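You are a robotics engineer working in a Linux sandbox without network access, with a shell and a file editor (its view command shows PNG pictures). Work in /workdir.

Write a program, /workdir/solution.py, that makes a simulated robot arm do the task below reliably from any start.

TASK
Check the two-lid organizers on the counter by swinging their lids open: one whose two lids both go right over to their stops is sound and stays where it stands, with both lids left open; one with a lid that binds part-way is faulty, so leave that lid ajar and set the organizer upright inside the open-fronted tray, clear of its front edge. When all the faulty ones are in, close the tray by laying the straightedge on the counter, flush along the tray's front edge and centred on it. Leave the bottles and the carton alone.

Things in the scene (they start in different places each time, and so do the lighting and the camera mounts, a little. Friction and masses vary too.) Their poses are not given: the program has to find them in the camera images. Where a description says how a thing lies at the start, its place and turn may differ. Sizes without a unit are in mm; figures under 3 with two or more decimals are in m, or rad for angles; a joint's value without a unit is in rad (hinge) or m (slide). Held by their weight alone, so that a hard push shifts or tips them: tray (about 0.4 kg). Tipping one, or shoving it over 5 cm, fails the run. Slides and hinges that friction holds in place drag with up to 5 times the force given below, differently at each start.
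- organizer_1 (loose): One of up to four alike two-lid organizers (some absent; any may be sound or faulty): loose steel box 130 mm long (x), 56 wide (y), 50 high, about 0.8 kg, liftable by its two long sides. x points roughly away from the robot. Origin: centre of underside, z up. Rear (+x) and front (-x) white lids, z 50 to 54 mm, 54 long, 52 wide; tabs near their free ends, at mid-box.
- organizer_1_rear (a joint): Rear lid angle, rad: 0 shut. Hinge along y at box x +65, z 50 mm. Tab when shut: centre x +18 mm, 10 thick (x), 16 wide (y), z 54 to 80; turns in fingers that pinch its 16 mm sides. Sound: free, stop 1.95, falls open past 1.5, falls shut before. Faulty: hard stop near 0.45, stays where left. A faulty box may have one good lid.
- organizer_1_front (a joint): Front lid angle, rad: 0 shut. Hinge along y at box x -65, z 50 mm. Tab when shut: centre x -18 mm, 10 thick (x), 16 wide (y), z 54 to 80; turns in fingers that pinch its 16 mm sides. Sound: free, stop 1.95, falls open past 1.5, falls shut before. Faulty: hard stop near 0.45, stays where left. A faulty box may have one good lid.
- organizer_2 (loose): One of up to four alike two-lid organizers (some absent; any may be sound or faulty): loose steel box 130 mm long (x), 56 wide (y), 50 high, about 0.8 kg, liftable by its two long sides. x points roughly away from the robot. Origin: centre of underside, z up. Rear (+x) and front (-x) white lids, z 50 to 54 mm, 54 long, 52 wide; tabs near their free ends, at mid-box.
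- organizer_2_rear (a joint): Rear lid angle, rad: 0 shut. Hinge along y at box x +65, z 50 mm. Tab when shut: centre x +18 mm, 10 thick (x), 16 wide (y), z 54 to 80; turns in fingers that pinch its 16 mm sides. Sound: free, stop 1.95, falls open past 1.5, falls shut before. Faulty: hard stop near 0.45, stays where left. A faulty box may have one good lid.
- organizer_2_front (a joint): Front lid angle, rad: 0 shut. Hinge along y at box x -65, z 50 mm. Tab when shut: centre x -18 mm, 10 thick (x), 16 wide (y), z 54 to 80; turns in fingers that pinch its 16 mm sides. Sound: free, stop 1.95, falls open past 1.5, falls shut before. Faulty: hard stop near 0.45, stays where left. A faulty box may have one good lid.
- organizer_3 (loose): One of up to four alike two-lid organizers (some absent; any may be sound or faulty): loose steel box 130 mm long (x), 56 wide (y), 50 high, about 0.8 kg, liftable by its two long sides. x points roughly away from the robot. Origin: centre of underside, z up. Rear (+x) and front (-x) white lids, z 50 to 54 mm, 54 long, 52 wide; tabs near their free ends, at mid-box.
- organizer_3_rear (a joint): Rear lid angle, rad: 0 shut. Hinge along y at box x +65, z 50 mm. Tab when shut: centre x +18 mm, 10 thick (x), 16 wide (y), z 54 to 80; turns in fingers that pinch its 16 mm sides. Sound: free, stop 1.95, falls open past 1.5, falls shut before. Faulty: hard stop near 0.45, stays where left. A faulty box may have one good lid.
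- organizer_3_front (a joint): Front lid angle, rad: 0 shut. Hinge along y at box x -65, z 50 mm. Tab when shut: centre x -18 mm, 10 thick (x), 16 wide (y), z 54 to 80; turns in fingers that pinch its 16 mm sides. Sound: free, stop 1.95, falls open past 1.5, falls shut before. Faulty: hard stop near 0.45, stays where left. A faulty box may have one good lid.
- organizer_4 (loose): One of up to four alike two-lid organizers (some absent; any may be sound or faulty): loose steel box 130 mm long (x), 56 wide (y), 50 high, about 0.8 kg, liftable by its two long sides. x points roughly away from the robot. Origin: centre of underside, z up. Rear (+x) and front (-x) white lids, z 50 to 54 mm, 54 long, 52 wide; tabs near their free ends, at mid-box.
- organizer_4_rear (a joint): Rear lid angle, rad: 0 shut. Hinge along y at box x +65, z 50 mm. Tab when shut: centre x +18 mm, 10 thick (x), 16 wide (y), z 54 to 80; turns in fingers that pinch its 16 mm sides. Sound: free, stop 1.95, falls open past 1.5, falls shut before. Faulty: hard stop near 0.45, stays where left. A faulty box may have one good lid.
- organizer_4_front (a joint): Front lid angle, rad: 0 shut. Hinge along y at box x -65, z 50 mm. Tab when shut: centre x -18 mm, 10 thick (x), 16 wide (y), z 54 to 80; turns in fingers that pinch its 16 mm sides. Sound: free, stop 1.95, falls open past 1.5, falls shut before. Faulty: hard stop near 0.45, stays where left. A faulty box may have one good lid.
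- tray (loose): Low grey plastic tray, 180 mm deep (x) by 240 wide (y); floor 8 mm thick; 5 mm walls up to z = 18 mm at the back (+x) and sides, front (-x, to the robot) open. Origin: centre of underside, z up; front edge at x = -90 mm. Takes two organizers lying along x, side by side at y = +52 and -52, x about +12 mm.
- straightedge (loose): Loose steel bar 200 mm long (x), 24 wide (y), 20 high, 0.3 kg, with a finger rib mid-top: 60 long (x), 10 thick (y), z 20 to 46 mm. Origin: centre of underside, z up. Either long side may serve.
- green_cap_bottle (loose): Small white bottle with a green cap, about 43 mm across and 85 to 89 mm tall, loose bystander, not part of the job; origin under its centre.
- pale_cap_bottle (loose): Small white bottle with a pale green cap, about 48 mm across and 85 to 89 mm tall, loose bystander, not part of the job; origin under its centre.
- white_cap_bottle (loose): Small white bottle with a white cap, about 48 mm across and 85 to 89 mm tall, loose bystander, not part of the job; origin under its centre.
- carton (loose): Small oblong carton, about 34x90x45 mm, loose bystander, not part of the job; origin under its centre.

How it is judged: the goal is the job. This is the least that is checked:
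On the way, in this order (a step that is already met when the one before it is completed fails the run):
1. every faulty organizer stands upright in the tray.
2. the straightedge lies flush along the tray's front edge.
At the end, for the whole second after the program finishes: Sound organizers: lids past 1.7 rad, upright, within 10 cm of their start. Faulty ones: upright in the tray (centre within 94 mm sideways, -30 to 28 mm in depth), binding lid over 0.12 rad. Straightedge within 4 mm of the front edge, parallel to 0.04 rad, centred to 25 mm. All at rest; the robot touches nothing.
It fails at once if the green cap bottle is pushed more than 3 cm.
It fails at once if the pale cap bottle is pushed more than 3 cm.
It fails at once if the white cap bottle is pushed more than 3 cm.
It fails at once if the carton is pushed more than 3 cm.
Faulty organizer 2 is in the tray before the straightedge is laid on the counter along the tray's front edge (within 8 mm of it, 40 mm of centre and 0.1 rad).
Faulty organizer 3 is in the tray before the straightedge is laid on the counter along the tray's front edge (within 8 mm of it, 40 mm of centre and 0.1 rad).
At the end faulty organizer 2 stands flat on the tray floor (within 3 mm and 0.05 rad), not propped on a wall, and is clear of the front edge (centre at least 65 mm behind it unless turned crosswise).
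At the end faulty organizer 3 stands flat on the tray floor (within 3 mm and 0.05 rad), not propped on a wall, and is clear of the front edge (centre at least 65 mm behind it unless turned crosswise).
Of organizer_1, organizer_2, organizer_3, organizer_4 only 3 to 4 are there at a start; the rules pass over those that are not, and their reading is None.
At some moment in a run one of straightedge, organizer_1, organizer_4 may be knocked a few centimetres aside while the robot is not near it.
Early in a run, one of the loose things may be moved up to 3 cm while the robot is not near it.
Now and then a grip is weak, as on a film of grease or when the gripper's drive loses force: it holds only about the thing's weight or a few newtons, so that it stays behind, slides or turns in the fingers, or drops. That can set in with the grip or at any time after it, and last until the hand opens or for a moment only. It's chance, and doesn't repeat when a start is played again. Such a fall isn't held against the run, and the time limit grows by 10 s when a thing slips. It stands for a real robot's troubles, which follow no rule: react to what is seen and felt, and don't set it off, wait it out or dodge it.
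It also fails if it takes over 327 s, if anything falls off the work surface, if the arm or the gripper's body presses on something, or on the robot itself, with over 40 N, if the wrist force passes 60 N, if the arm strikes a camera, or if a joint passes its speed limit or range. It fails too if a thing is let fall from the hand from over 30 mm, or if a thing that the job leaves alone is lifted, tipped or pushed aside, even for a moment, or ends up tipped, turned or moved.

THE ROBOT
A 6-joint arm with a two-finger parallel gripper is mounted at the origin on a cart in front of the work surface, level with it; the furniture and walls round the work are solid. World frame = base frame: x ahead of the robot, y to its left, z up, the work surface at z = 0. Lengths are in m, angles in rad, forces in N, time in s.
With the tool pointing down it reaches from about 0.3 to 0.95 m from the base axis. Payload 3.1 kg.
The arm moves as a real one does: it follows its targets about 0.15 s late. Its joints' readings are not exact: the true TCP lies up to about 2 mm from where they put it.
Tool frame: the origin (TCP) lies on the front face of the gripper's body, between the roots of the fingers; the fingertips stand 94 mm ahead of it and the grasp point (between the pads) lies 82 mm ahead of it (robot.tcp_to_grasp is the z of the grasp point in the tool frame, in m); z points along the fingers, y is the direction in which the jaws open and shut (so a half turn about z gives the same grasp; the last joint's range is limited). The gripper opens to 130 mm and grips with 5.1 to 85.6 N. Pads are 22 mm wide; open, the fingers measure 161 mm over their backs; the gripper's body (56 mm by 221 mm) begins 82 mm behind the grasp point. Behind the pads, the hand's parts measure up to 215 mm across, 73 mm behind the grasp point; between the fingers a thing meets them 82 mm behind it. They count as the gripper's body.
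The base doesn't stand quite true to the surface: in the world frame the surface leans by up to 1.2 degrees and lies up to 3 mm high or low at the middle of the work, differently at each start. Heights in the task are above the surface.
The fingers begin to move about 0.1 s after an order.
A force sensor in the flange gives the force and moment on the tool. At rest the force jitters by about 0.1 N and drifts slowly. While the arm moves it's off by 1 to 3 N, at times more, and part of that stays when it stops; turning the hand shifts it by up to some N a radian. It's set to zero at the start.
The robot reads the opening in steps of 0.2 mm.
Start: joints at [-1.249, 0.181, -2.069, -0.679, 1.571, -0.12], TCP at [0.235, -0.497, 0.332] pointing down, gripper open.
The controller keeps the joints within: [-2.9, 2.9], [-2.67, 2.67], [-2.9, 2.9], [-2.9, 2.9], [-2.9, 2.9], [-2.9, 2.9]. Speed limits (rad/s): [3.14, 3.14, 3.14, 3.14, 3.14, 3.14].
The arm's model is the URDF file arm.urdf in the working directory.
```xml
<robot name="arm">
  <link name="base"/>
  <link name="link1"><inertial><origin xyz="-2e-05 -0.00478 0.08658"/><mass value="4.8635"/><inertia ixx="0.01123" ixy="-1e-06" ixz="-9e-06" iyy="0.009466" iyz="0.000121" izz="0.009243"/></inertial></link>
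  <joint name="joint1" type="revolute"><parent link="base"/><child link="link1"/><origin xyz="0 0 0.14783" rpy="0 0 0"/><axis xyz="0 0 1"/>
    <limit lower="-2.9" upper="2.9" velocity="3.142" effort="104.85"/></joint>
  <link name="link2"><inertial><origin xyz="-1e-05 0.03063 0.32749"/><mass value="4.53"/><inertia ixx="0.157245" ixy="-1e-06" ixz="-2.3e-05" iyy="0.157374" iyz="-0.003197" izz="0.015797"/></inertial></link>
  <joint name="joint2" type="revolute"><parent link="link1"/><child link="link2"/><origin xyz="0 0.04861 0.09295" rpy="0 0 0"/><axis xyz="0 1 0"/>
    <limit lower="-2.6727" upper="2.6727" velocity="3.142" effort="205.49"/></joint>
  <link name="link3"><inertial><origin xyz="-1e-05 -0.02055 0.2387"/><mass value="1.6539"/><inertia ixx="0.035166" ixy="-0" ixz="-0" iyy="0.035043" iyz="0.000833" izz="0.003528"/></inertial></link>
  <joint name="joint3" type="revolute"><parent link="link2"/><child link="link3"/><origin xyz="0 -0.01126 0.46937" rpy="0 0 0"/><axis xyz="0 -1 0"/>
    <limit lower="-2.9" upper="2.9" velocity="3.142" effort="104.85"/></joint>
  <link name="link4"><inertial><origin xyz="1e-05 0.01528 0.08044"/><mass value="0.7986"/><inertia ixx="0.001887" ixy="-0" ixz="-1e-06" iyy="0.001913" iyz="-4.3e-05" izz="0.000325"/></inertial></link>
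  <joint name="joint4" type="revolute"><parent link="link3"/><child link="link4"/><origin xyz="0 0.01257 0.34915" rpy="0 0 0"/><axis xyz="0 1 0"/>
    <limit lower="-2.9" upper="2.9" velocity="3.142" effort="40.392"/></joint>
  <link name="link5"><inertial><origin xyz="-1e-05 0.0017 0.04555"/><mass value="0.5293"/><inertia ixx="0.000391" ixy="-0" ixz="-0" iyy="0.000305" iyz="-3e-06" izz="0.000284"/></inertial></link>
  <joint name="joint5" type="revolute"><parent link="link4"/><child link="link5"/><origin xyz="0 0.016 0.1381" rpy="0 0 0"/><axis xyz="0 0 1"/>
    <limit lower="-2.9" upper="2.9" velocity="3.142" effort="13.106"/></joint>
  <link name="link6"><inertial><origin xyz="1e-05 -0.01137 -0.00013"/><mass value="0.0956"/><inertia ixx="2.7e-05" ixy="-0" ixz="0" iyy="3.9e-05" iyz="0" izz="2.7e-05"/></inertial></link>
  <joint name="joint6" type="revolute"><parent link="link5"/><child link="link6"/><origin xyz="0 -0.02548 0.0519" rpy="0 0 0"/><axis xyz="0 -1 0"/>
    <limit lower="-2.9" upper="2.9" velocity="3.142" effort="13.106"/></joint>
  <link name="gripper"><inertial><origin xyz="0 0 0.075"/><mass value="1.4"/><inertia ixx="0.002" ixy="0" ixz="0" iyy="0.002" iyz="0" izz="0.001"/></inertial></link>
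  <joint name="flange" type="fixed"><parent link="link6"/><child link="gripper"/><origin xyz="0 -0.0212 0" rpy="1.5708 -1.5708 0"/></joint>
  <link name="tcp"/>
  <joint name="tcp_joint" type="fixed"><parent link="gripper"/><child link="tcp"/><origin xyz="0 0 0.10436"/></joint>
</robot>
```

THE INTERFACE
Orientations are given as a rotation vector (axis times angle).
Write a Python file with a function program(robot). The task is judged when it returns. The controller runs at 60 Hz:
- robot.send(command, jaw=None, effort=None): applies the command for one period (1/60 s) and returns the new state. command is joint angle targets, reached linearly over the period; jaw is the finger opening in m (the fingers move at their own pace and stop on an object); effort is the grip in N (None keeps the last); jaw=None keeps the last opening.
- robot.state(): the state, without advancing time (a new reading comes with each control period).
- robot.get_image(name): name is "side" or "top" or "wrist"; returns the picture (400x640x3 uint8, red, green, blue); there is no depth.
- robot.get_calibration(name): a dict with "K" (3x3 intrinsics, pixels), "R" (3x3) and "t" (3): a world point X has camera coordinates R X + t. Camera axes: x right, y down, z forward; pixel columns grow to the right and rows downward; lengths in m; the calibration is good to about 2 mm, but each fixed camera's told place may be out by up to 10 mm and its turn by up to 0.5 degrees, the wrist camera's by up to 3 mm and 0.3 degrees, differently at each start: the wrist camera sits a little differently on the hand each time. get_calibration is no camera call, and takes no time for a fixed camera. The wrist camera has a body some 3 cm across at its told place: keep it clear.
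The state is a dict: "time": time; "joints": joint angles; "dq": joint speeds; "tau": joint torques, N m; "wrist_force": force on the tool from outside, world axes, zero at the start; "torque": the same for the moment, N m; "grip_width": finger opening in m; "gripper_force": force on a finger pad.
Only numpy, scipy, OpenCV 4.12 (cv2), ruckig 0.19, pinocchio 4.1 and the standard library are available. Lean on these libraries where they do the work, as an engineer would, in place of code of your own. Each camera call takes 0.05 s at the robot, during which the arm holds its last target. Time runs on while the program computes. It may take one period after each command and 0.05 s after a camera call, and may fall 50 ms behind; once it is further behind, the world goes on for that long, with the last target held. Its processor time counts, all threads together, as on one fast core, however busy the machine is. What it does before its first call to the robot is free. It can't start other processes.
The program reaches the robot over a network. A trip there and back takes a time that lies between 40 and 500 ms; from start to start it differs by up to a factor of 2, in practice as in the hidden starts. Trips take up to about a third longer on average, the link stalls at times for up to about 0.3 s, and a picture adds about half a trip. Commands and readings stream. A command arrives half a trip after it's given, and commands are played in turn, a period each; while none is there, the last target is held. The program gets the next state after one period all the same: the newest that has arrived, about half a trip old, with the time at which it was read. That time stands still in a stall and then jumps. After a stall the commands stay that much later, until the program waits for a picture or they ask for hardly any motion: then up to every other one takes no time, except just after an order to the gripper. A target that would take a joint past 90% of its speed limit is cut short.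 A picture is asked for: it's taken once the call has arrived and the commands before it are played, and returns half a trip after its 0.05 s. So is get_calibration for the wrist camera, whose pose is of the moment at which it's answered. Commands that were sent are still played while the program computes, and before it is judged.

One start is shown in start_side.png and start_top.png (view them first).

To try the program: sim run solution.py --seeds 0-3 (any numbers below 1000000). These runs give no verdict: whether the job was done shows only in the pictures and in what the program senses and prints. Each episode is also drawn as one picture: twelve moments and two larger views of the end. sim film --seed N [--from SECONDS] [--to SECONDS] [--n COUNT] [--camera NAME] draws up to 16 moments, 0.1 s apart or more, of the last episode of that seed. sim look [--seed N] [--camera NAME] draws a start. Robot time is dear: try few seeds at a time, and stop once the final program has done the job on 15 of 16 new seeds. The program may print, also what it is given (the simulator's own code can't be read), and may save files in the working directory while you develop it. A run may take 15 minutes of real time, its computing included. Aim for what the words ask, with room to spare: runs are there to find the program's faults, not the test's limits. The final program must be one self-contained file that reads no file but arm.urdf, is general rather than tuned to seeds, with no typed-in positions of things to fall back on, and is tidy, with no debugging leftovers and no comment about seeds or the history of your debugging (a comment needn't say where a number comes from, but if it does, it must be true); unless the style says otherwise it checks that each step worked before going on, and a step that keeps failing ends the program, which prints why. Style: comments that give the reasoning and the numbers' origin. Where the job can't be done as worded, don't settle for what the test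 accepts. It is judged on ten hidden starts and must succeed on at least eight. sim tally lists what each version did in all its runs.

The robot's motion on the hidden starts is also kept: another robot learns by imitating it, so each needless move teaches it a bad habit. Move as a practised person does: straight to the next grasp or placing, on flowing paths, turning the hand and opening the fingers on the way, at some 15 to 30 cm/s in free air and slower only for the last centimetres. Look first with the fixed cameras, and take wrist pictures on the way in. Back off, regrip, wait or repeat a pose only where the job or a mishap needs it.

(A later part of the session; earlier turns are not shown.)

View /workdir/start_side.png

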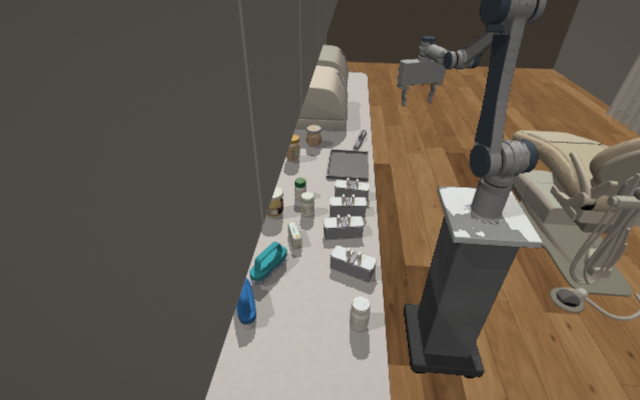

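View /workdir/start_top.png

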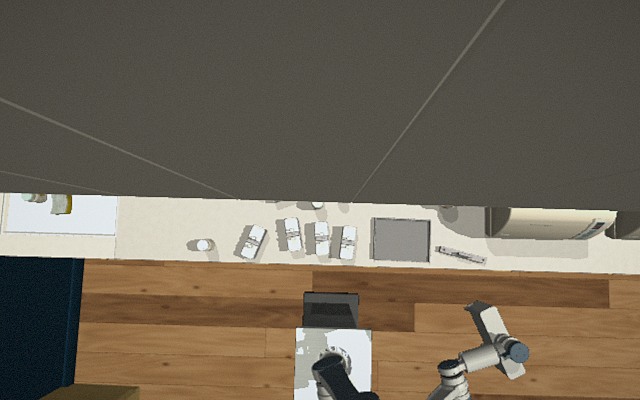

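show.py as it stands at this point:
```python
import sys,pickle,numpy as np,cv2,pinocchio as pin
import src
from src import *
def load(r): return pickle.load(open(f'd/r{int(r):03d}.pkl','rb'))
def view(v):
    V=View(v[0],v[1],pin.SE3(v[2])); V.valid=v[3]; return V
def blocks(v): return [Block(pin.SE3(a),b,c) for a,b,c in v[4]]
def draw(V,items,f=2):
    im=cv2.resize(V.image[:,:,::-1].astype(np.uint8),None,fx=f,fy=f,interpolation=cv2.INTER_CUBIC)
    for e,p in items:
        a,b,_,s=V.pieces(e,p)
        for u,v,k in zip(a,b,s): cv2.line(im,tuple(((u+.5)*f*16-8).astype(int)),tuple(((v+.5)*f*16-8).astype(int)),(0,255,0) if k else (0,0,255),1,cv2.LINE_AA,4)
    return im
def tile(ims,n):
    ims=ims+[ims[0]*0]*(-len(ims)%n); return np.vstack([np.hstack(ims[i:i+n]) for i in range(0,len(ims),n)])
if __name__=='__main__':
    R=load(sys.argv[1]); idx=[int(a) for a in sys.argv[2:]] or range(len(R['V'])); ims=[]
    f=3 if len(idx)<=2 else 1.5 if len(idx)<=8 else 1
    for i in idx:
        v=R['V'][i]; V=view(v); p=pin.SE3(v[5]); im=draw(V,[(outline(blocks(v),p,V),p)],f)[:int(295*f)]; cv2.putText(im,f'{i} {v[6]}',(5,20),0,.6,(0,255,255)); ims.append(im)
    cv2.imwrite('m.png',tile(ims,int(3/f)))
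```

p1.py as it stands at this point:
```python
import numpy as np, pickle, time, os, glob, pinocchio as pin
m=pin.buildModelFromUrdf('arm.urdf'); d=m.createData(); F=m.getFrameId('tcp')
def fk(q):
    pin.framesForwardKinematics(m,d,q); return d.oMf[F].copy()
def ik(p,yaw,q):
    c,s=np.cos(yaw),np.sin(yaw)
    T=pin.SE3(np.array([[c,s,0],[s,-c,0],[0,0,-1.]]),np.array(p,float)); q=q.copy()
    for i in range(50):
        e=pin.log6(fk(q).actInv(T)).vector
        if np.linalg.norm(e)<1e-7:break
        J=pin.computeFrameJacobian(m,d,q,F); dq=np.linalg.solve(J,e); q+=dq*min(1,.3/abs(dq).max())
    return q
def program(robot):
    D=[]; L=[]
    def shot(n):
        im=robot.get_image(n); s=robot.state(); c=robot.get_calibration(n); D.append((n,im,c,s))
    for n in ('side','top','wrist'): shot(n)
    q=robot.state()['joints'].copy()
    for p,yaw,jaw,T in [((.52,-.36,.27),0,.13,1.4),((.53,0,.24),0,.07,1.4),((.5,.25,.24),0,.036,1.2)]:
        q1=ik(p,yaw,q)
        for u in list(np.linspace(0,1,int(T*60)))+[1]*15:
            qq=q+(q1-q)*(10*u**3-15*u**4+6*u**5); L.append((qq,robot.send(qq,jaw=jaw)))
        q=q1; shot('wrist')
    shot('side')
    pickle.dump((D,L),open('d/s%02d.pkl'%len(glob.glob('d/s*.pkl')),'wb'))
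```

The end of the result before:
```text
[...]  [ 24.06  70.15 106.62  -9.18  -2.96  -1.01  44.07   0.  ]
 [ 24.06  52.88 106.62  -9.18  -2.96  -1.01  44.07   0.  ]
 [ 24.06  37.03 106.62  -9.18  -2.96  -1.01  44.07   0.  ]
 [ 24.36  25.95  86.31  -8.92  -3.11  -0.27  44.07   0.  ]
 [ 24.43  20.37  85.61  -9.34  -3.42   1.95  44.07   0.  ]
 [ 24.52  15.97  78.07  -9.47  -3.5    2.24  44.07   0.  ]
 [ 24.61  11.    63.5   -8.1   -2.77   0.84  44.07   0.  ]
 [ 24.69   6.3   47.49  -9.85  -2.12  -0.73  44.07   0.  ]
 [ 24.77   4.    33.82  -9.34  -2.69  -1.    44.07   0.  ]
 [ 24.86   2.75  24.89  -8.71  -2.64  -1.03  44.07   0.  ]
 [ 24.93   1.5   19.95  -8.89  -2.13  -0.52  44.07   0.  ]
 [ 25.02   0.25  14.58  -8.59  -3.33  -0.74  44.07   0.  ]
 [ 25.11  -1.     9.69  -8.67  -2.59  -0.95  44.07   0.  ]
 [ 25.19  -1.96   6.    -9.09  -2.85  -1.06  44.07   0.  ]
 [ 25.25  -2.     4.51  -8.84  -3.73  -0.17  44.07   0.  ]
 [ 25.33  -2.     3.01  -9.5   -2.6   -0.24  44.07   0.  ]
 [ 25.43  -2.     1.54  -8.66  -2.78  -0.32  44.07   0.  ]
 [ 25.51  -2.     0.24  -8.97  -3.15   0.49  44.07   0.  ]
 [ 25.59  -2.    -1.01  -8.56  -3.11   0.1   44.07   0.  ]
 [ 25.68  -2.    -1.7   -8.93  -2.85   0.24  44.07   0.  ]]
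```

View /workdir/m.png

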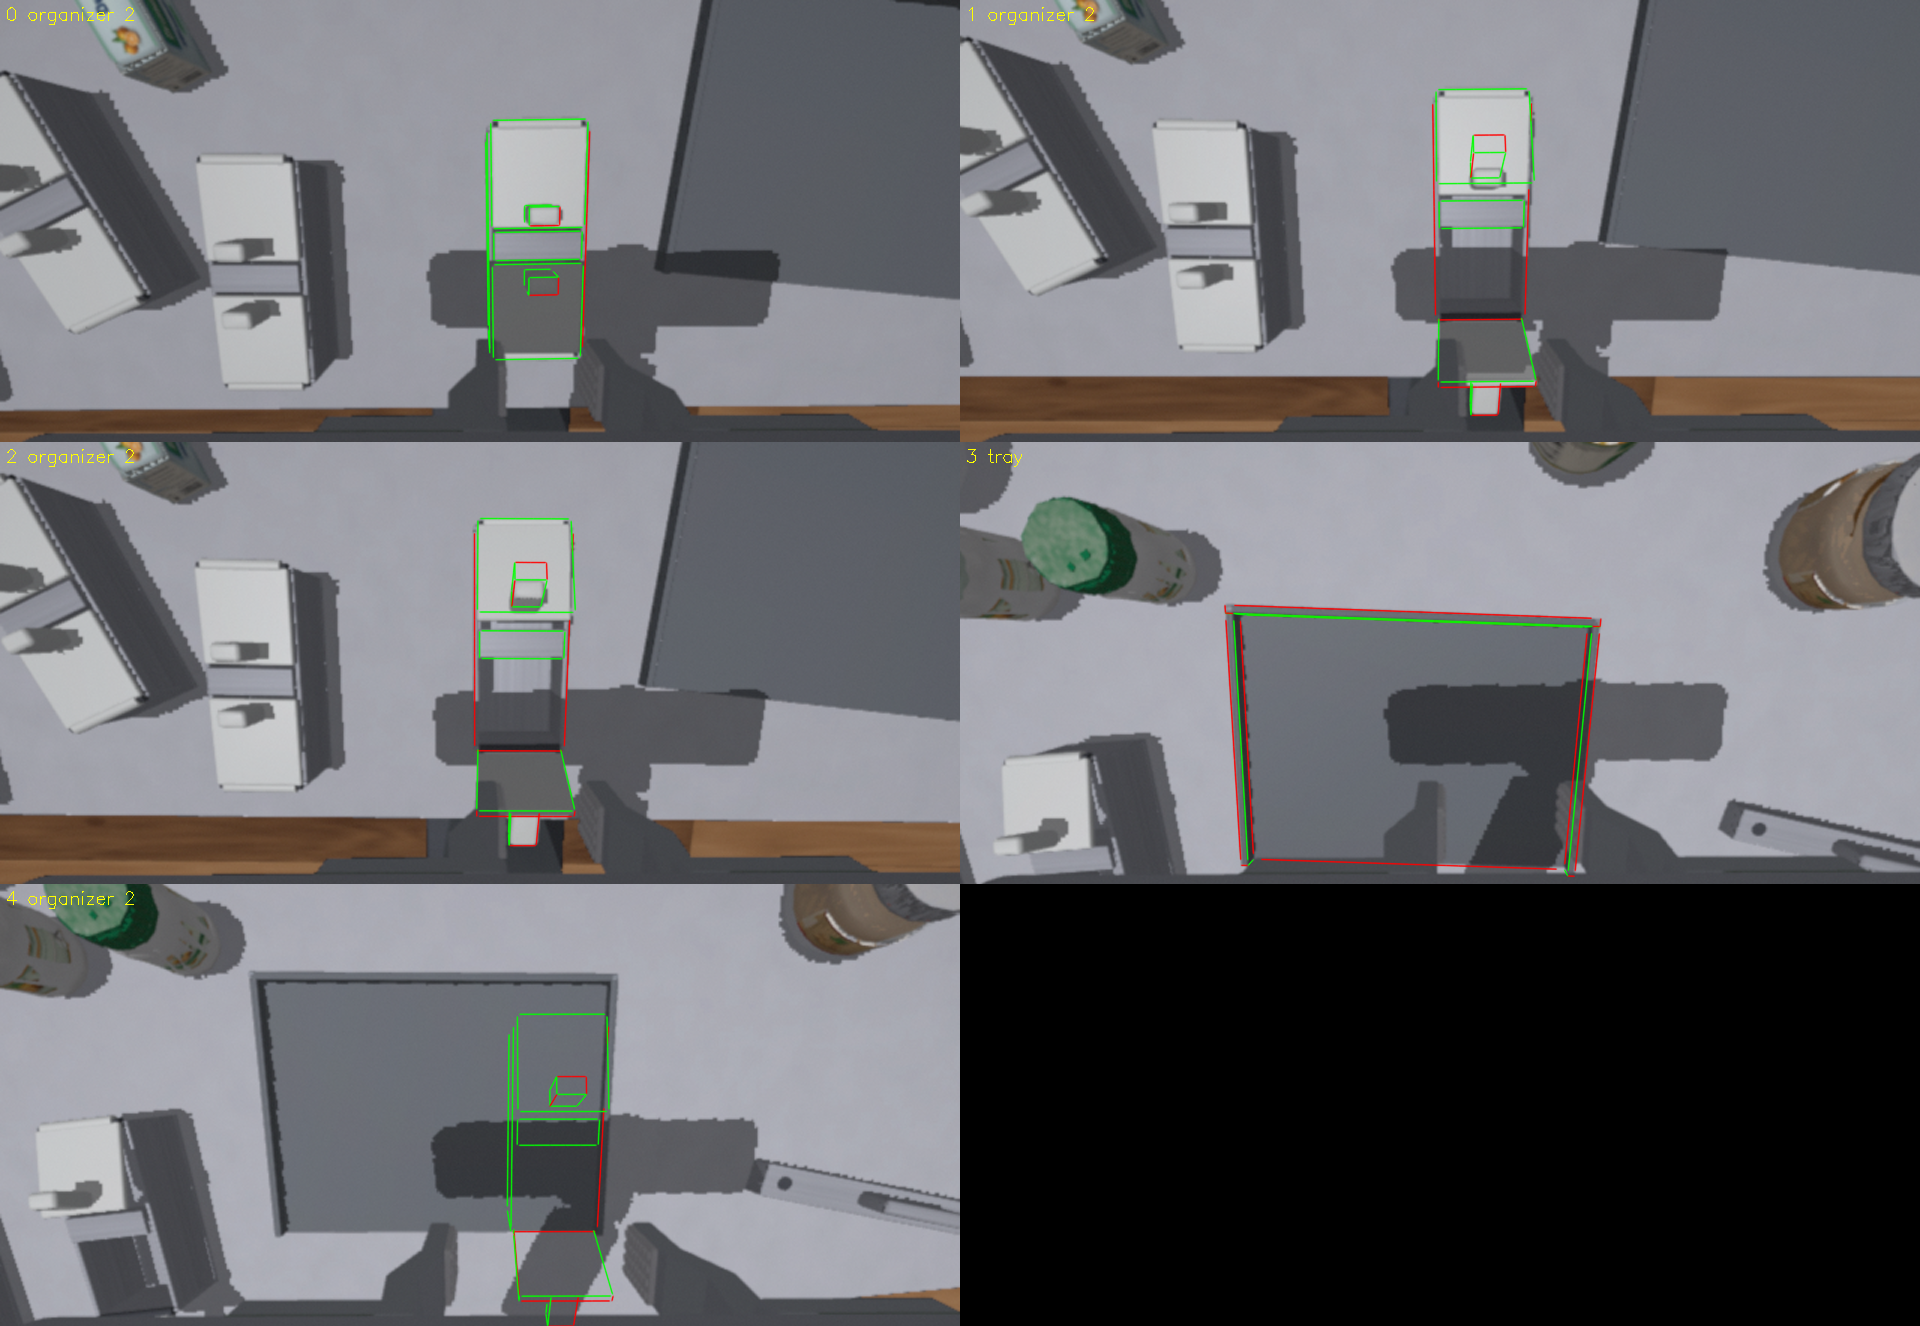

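```bash
cd /workdir; cat > lg.py <<'E'
from show import *
from p1 import fk
np.set_printoptions(precision=1,suppress=True,linewidth=170)
R=load(sys.argv[1]); a,b=map(float,sys.argv[2:4])
for q,j,e,s in R['L'][::int(sys.argv[4])]:
    if a<=s['time']<=b: print('%.2f'%s['time'],fk(q).translation*1000-[0,0,82.1],fk(s['joints']).translation*1000-[0,0,82.1],j,e,s['wrist_force'],np.round(s['torque']*100),'%.1f %.1f'%(s['grip_width']*1000,s['gripper_force']))
E
python3 lg.py 1 20 22 3; python3 lg.py 1 5.9 6.9 3
```

```text
20.00 [542.6  21.6  61.7] [543.   20.3  89.3] 0.066 6.0 [-9.1 -3.  -0.4] [-9. 31.  8.] 65.9 0.0
20.04 [542.6  21.6  59.1] [543.2  20.3  83.2] 0.066 6.0 [-10.2  -3.3  -0.2] [-9. 32.  9.] 65.9 0.0
20.10 [542.6  21.6  56.2] [543.1  20.3  75.5] 0.066 6.0 [-9.3 -4.7 -0.9] [-12.  34.   8.] 65.9 0.0
20.15 [542.6  21.6  53.2] [543.   20.4  70.2] 0.066 6.0 [-9.3 -4.3 -0.4] [-11.  33.   8.] 65.9 0.0
20.20 [542.6  21.6  50.2] [543.   20.4  66.2] 0.066 6.0 [-9.7 -3.9 -0.4] [-13.  33.   8.] 65.9 0.0
20.25 [542.6  21.6  47.2] [543.1  20.5  63. ] 0.066 6.0 [-9.7 -3.7 -0.6] [-13.  33.   9.] 65.9 0.0
20.30 [542.6  21.6  44.2] [543.1  20.7  60. ] 0.066 6.0 [-9.6 -3.3  0.4] [-11.  33.   8.] 65.9 0.0
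20.35 [542.6  21.6  41.3] [543.1  20.8  57. ] 0.066 6.0 [-10.   -4.1  -0.2] [-15.  35.   9.] 65.9 0.0
20.40 [542.6  21.6  38.8] [543.   21.   53.9] 0.066 6.0 [-9.5 -3.6  0.5] [-12.  34.   9.] 65.9 0.0
20.45 [542.6  21.6  37.5] [542.9  21.2  50.8] 0.066 6.0 [-9.6 -3.2 -0.5] [-11.  33.   9.] 65.9 0.0
20.50 [542.6  21.6  37.2] [542.9  21.3  47.8] 0.066 6.0 [-9.6 -3.8 -0.3] [-11.  32.   7.] 65.9 0.0
20.55 [542.6  21.6  37.2] [542.8  21.4  44.7] 0.044 22.0 [-9.2 -3.9 -0.5] [-12.  31.   8.] 65.9 0.0
20.60 [542.6  21.6  37.2] [542.7  21.4  41.9] 0.044 22.0 [-8.9 -3.4 -0.3] [-12.  32.   7.] 65.9 0.0
20.64 [542.6  21.6  37.2] [542.6  21.5  40. ] 0.044 22.0 [-9.  -4.1 -1.3] [-12.  33.   8.] 65.9 0.0
20.70 [542.6  21.6  37.2] [542.5  21.5  38.4] 0.044 22.0 [-9.2 -3.4 -1. ] [-11.  33.   8.] 65.9 0.0
20.75 [542.6  21.6  37.2] [542.6  21.6  37.8] 0.044 22.0 [-9.6 -3.4 -0. ] [-10.  33.   8.] 64.9 0.0
20.79 [542.6  21.6  37.2] [542.6  21.6  37.6] 0.044 22.0 [-9.6 -3.5  0.1] [-10.  32.   8.] 57.7 0.0
20.85 [542.6  21.6  37.3] [542.6  21.9  37.6] 0.044 22.0 [-12.   -2.4   2.9] [43. 72. 10.] 56.0 22.0
20.90 [542.6  21.6  37.8] [542.6  21.9  37.5] 0.044 22.0 [-12.2  -2.9   3. ] [31. 81. 11.] 56.0 22.0
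20.95 [542.6  21.6  39.6] [542.6  21.9  37.5] 0.044 22.0 [-12.4  -2.8   3.4] [30. 86. 10.] 56.0 22.0
21.00 [542.6  21.6  43.4] [542.7  21.9  37.5] 0.044 22.0 [-10.5  -3.1   1.7] [26. 41. 18.] 56.0 22.0
21.05 [542.6  21.6  49.4] [542.7  21.9  37.5] 0.044 22.0 [-10.4  -2.9   1.4] [26. 41. 18.] 56.0 22.0
21.10 [542.6  21.6  57.6] [542.7  21.9  37.5] 0.044 22.0 [-10.5  -2.6   1.5] [31. 40. 16.] 56.0 22.0
21.15 [542.6  21.6  68.1] [542.5  21.9  37.7] 0.044 22.0 [-8.4 -2.3 -2.2] [33. 12. 18.] 56.0 22.0
21.20 [542.6  21.6  80.3] [541.8  21.9  39.1] 0.044 22.0 [-9.5 -2.6 -2.6] [30. 29. 19.] 56.0 22.0
21.25 [542.6  21.6  93.5] [541.1  21.9  42.7] 0.044 22.0 [-8.6 -2.9 -3.1] [21. 28. 19.] 56.0 22.0
21.29 [542.6  21.6 107. ] [540.6  21.8  47.3] 0.044 22.0 [-10.3  -2.2  -4.2] [11. 38. 18.] 56.0 22.0
21.35 [542.6  21.6 120.1] [540.6  21.8  56.4] 0.044 22.0 [-9.6 -3.7 -2.5] [-2. 33. 13.] 55.8 22.0
21.39 [542.6  21.6 132.2] [540.7  21.8  64.6] 0.044 22.0 [-10.3  -2.   -2.5] [ 1. 34.  9.] 53.2 0.0
21.45 [542.6  21.5 142.6] [541.3  21.5  78.3] 0.044 22.0 [-10.1  -3.9  -1. ] [-13.  32.   9.] 46.6 0.0
21.50 [542.7  21.  150.6] [541.6  21.6  91. ] 0.044 22.0 [-9.1 -3.6 -1.4] [-14.  30.   8.] 44.9 0.0
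21.55 [543.1  19.3 156.5] [541.8  21.6 103.9] 0.044 22.0 [-10.6  -2.8  -0.1] [-14.  31.   9.] 44.3 0.0
21.60 [543.9  15.6 160.1] [542.   21.6 116.5] 0.044 22.0 [-9.4 -3.1  0.2] [-12.  32.   8.] 44.1 0.0
21.65 [545.2   9.7 161.7] [542.1  21.6 128.2] 0.044 22.0 [-9.9 -2.5  0.8] [-12.  33.   7.] 44.1 0.0
21.69 [547.    1.7 162.2] [542.2  21.6 136.7] 0.044 22.0 [-10.7  -3.1   1.2] [-9. 34.  9.] 44.1 0.0
21.75 [549.2  -8.5 162.3] [542.3  20.9 146.4] 0.044 22.0 [-9.3 -0.9  0.8] [-3. 32.  9.] 44.1 0.0
21.80 [551.8 -20.5 162.3] [542.7  18.9 152.4] 0.044 22.0 [-9.6 -2.1  1. ] [-3. 34.  8.] 44.1 0.0
21.85 [554.7 -33.4 162.3] [543.5  15.1 156.4] 0.044 22.0 [-8.8 -2.3  1.6] [-1. 35.  7.] 44.1 0.0
21.90 [557.5 -46.6 162.3] [544.8   9.2 158.6] 0.044 22.0 [-10.1  -1.9   0.8] [-0. 35.  9.] 44.1 0.0
21.95 [560.4 -59.7 162.3] [546.6   1.2 159.9] 0.044 22.0 [-9.5 -1.4 -1. ] [-1. 33.  9.] 44.1 0.0
22.00 [563.3 -72.9 162.3] [548.8  -8.7 161.3] 0.044 22.0 [-10.3  -2.    0.9] [-4. 35.  8.] 44.1 0.0
5.93 [552.7  20.9  99.3] [524.   25.8 130.8] 0.03 None [-8.9 -3.   0.8] [-11.  35.   9.] 30.0 0.0
5.97 [554.8  20.6  96.4] [529.5  25.  124.8] 0.03 None [-9.3 -3.8  0.9] [-10.  33.   7.] 30.0 0.0
6.03 [555.8  20.5  93.6] [535.9  24.2 117.7] 0.03 None [-9.7 -2.9  0.3] [-10.  33.   8.] 30.0 0.0
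6.08 [556.   20.4  90.2] [542.6  23.2 110.1] 0.03 None [-9.3 -2.6 -1.6] [-12.  29.   9.] 30.0 0.0
6.13 [556.   20.4  86.1] [547.3  22.5 104.7] 0.03 None [-9.8 -4.3 -1. ] [-16.  28.   7.] 30.0 0.0
6.18 [556.   20.4  82. ] [550.8  22.  100.4] 0.03 None [-9.  -3.8 -0.1] [-13.  27.   7.] 30.0 0.0
6.23 [556.   20.4  78.5] [553.2  21.7  97. ] 0.03 None [-9.7 -4.3 -0.3] [-15.  29.   9.] 30.0 0.0
6.28 [556.   20.4  76.5] [554.5  21.4  94.3] 0.03 None [-9.7 -3.3 -0. ] [-11.  28.   8.] 30.0 0.0
6.33 [556.   20.4  75.8] [555.4  21.2  90.8] 0.03 None [-10.5  -3.6   0.5] [-9. 36.  9.] 30.0 0.0
6.38 [556.   20.4  75.8] [556.4  21.   87.4] 0.03 None [-8.9 -3.6 -0.4] [-12.  30.   7.] 30.0 0.0
6.43 [556.   20.4  75.8] [557.4  20.7  83.6] 0.004 6.0 [-9.6 -3.7 -0.2] [-13.  28.   8.] 30.0 0.0
6.47 [556.   20.4  75.8] [557.3  20.6  81. ] 0.004 6.0 [-9.8 -3.2 -0.2] [-12.  31.   9.] 30.0 0.0
6.53 [556.   20.4  75.8] [557.   20.6  78.7] 0.004 6.0 [-9.9 -4.2 -1.1] [-15.  33.   8.] 30.0 0.0
6.58 [556.   20.4  75.8] [556.8  20.5  77.3] 0.004 6.0 [-9.8 -3.4 -0.5] [-12.  35.   8.] 30.0 0.0
6.63 [556.   20.4  75.8] [556.7  20.5  76.7] 0.004 6.0 [-9.8 -3.3 -0.1] [-11.  32.   9.] 26.5 0.0
6.68 [556.   20.4  75.8] [556.6  20.4  76.5] 0.004 6.0 [-9.4 -3.8 -0.2] [-8. 33.  9.] 16.0 5.1
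6.73 [556.   20.4  75.8] [556.6  20.5  76.4] 0.004 6.0 [-9.8 -2.9  1.2] [-2. 40.  9.] 16.0 6.0
6.78 [556.3  20.4  76.4] [556.6  20.5  76.4] 0.004 6.0 [-9.7 -3.   1. ] [-4. 33.  9.] 16.0 6.0
6.83 [556.9  20.4  77.6] [556.5  20.5  76.4] 0.004 6.0 [-9.6 -2.7  1.1] [-4. 28.  9.] 16.0 6.0
6.88 [557.8  20.4  79.2] [556.5  20.5  76.4] 0.004 6.0 [-9.3 -2.9  1.2] [-1. 21.  8.] 16.0 6.0
```

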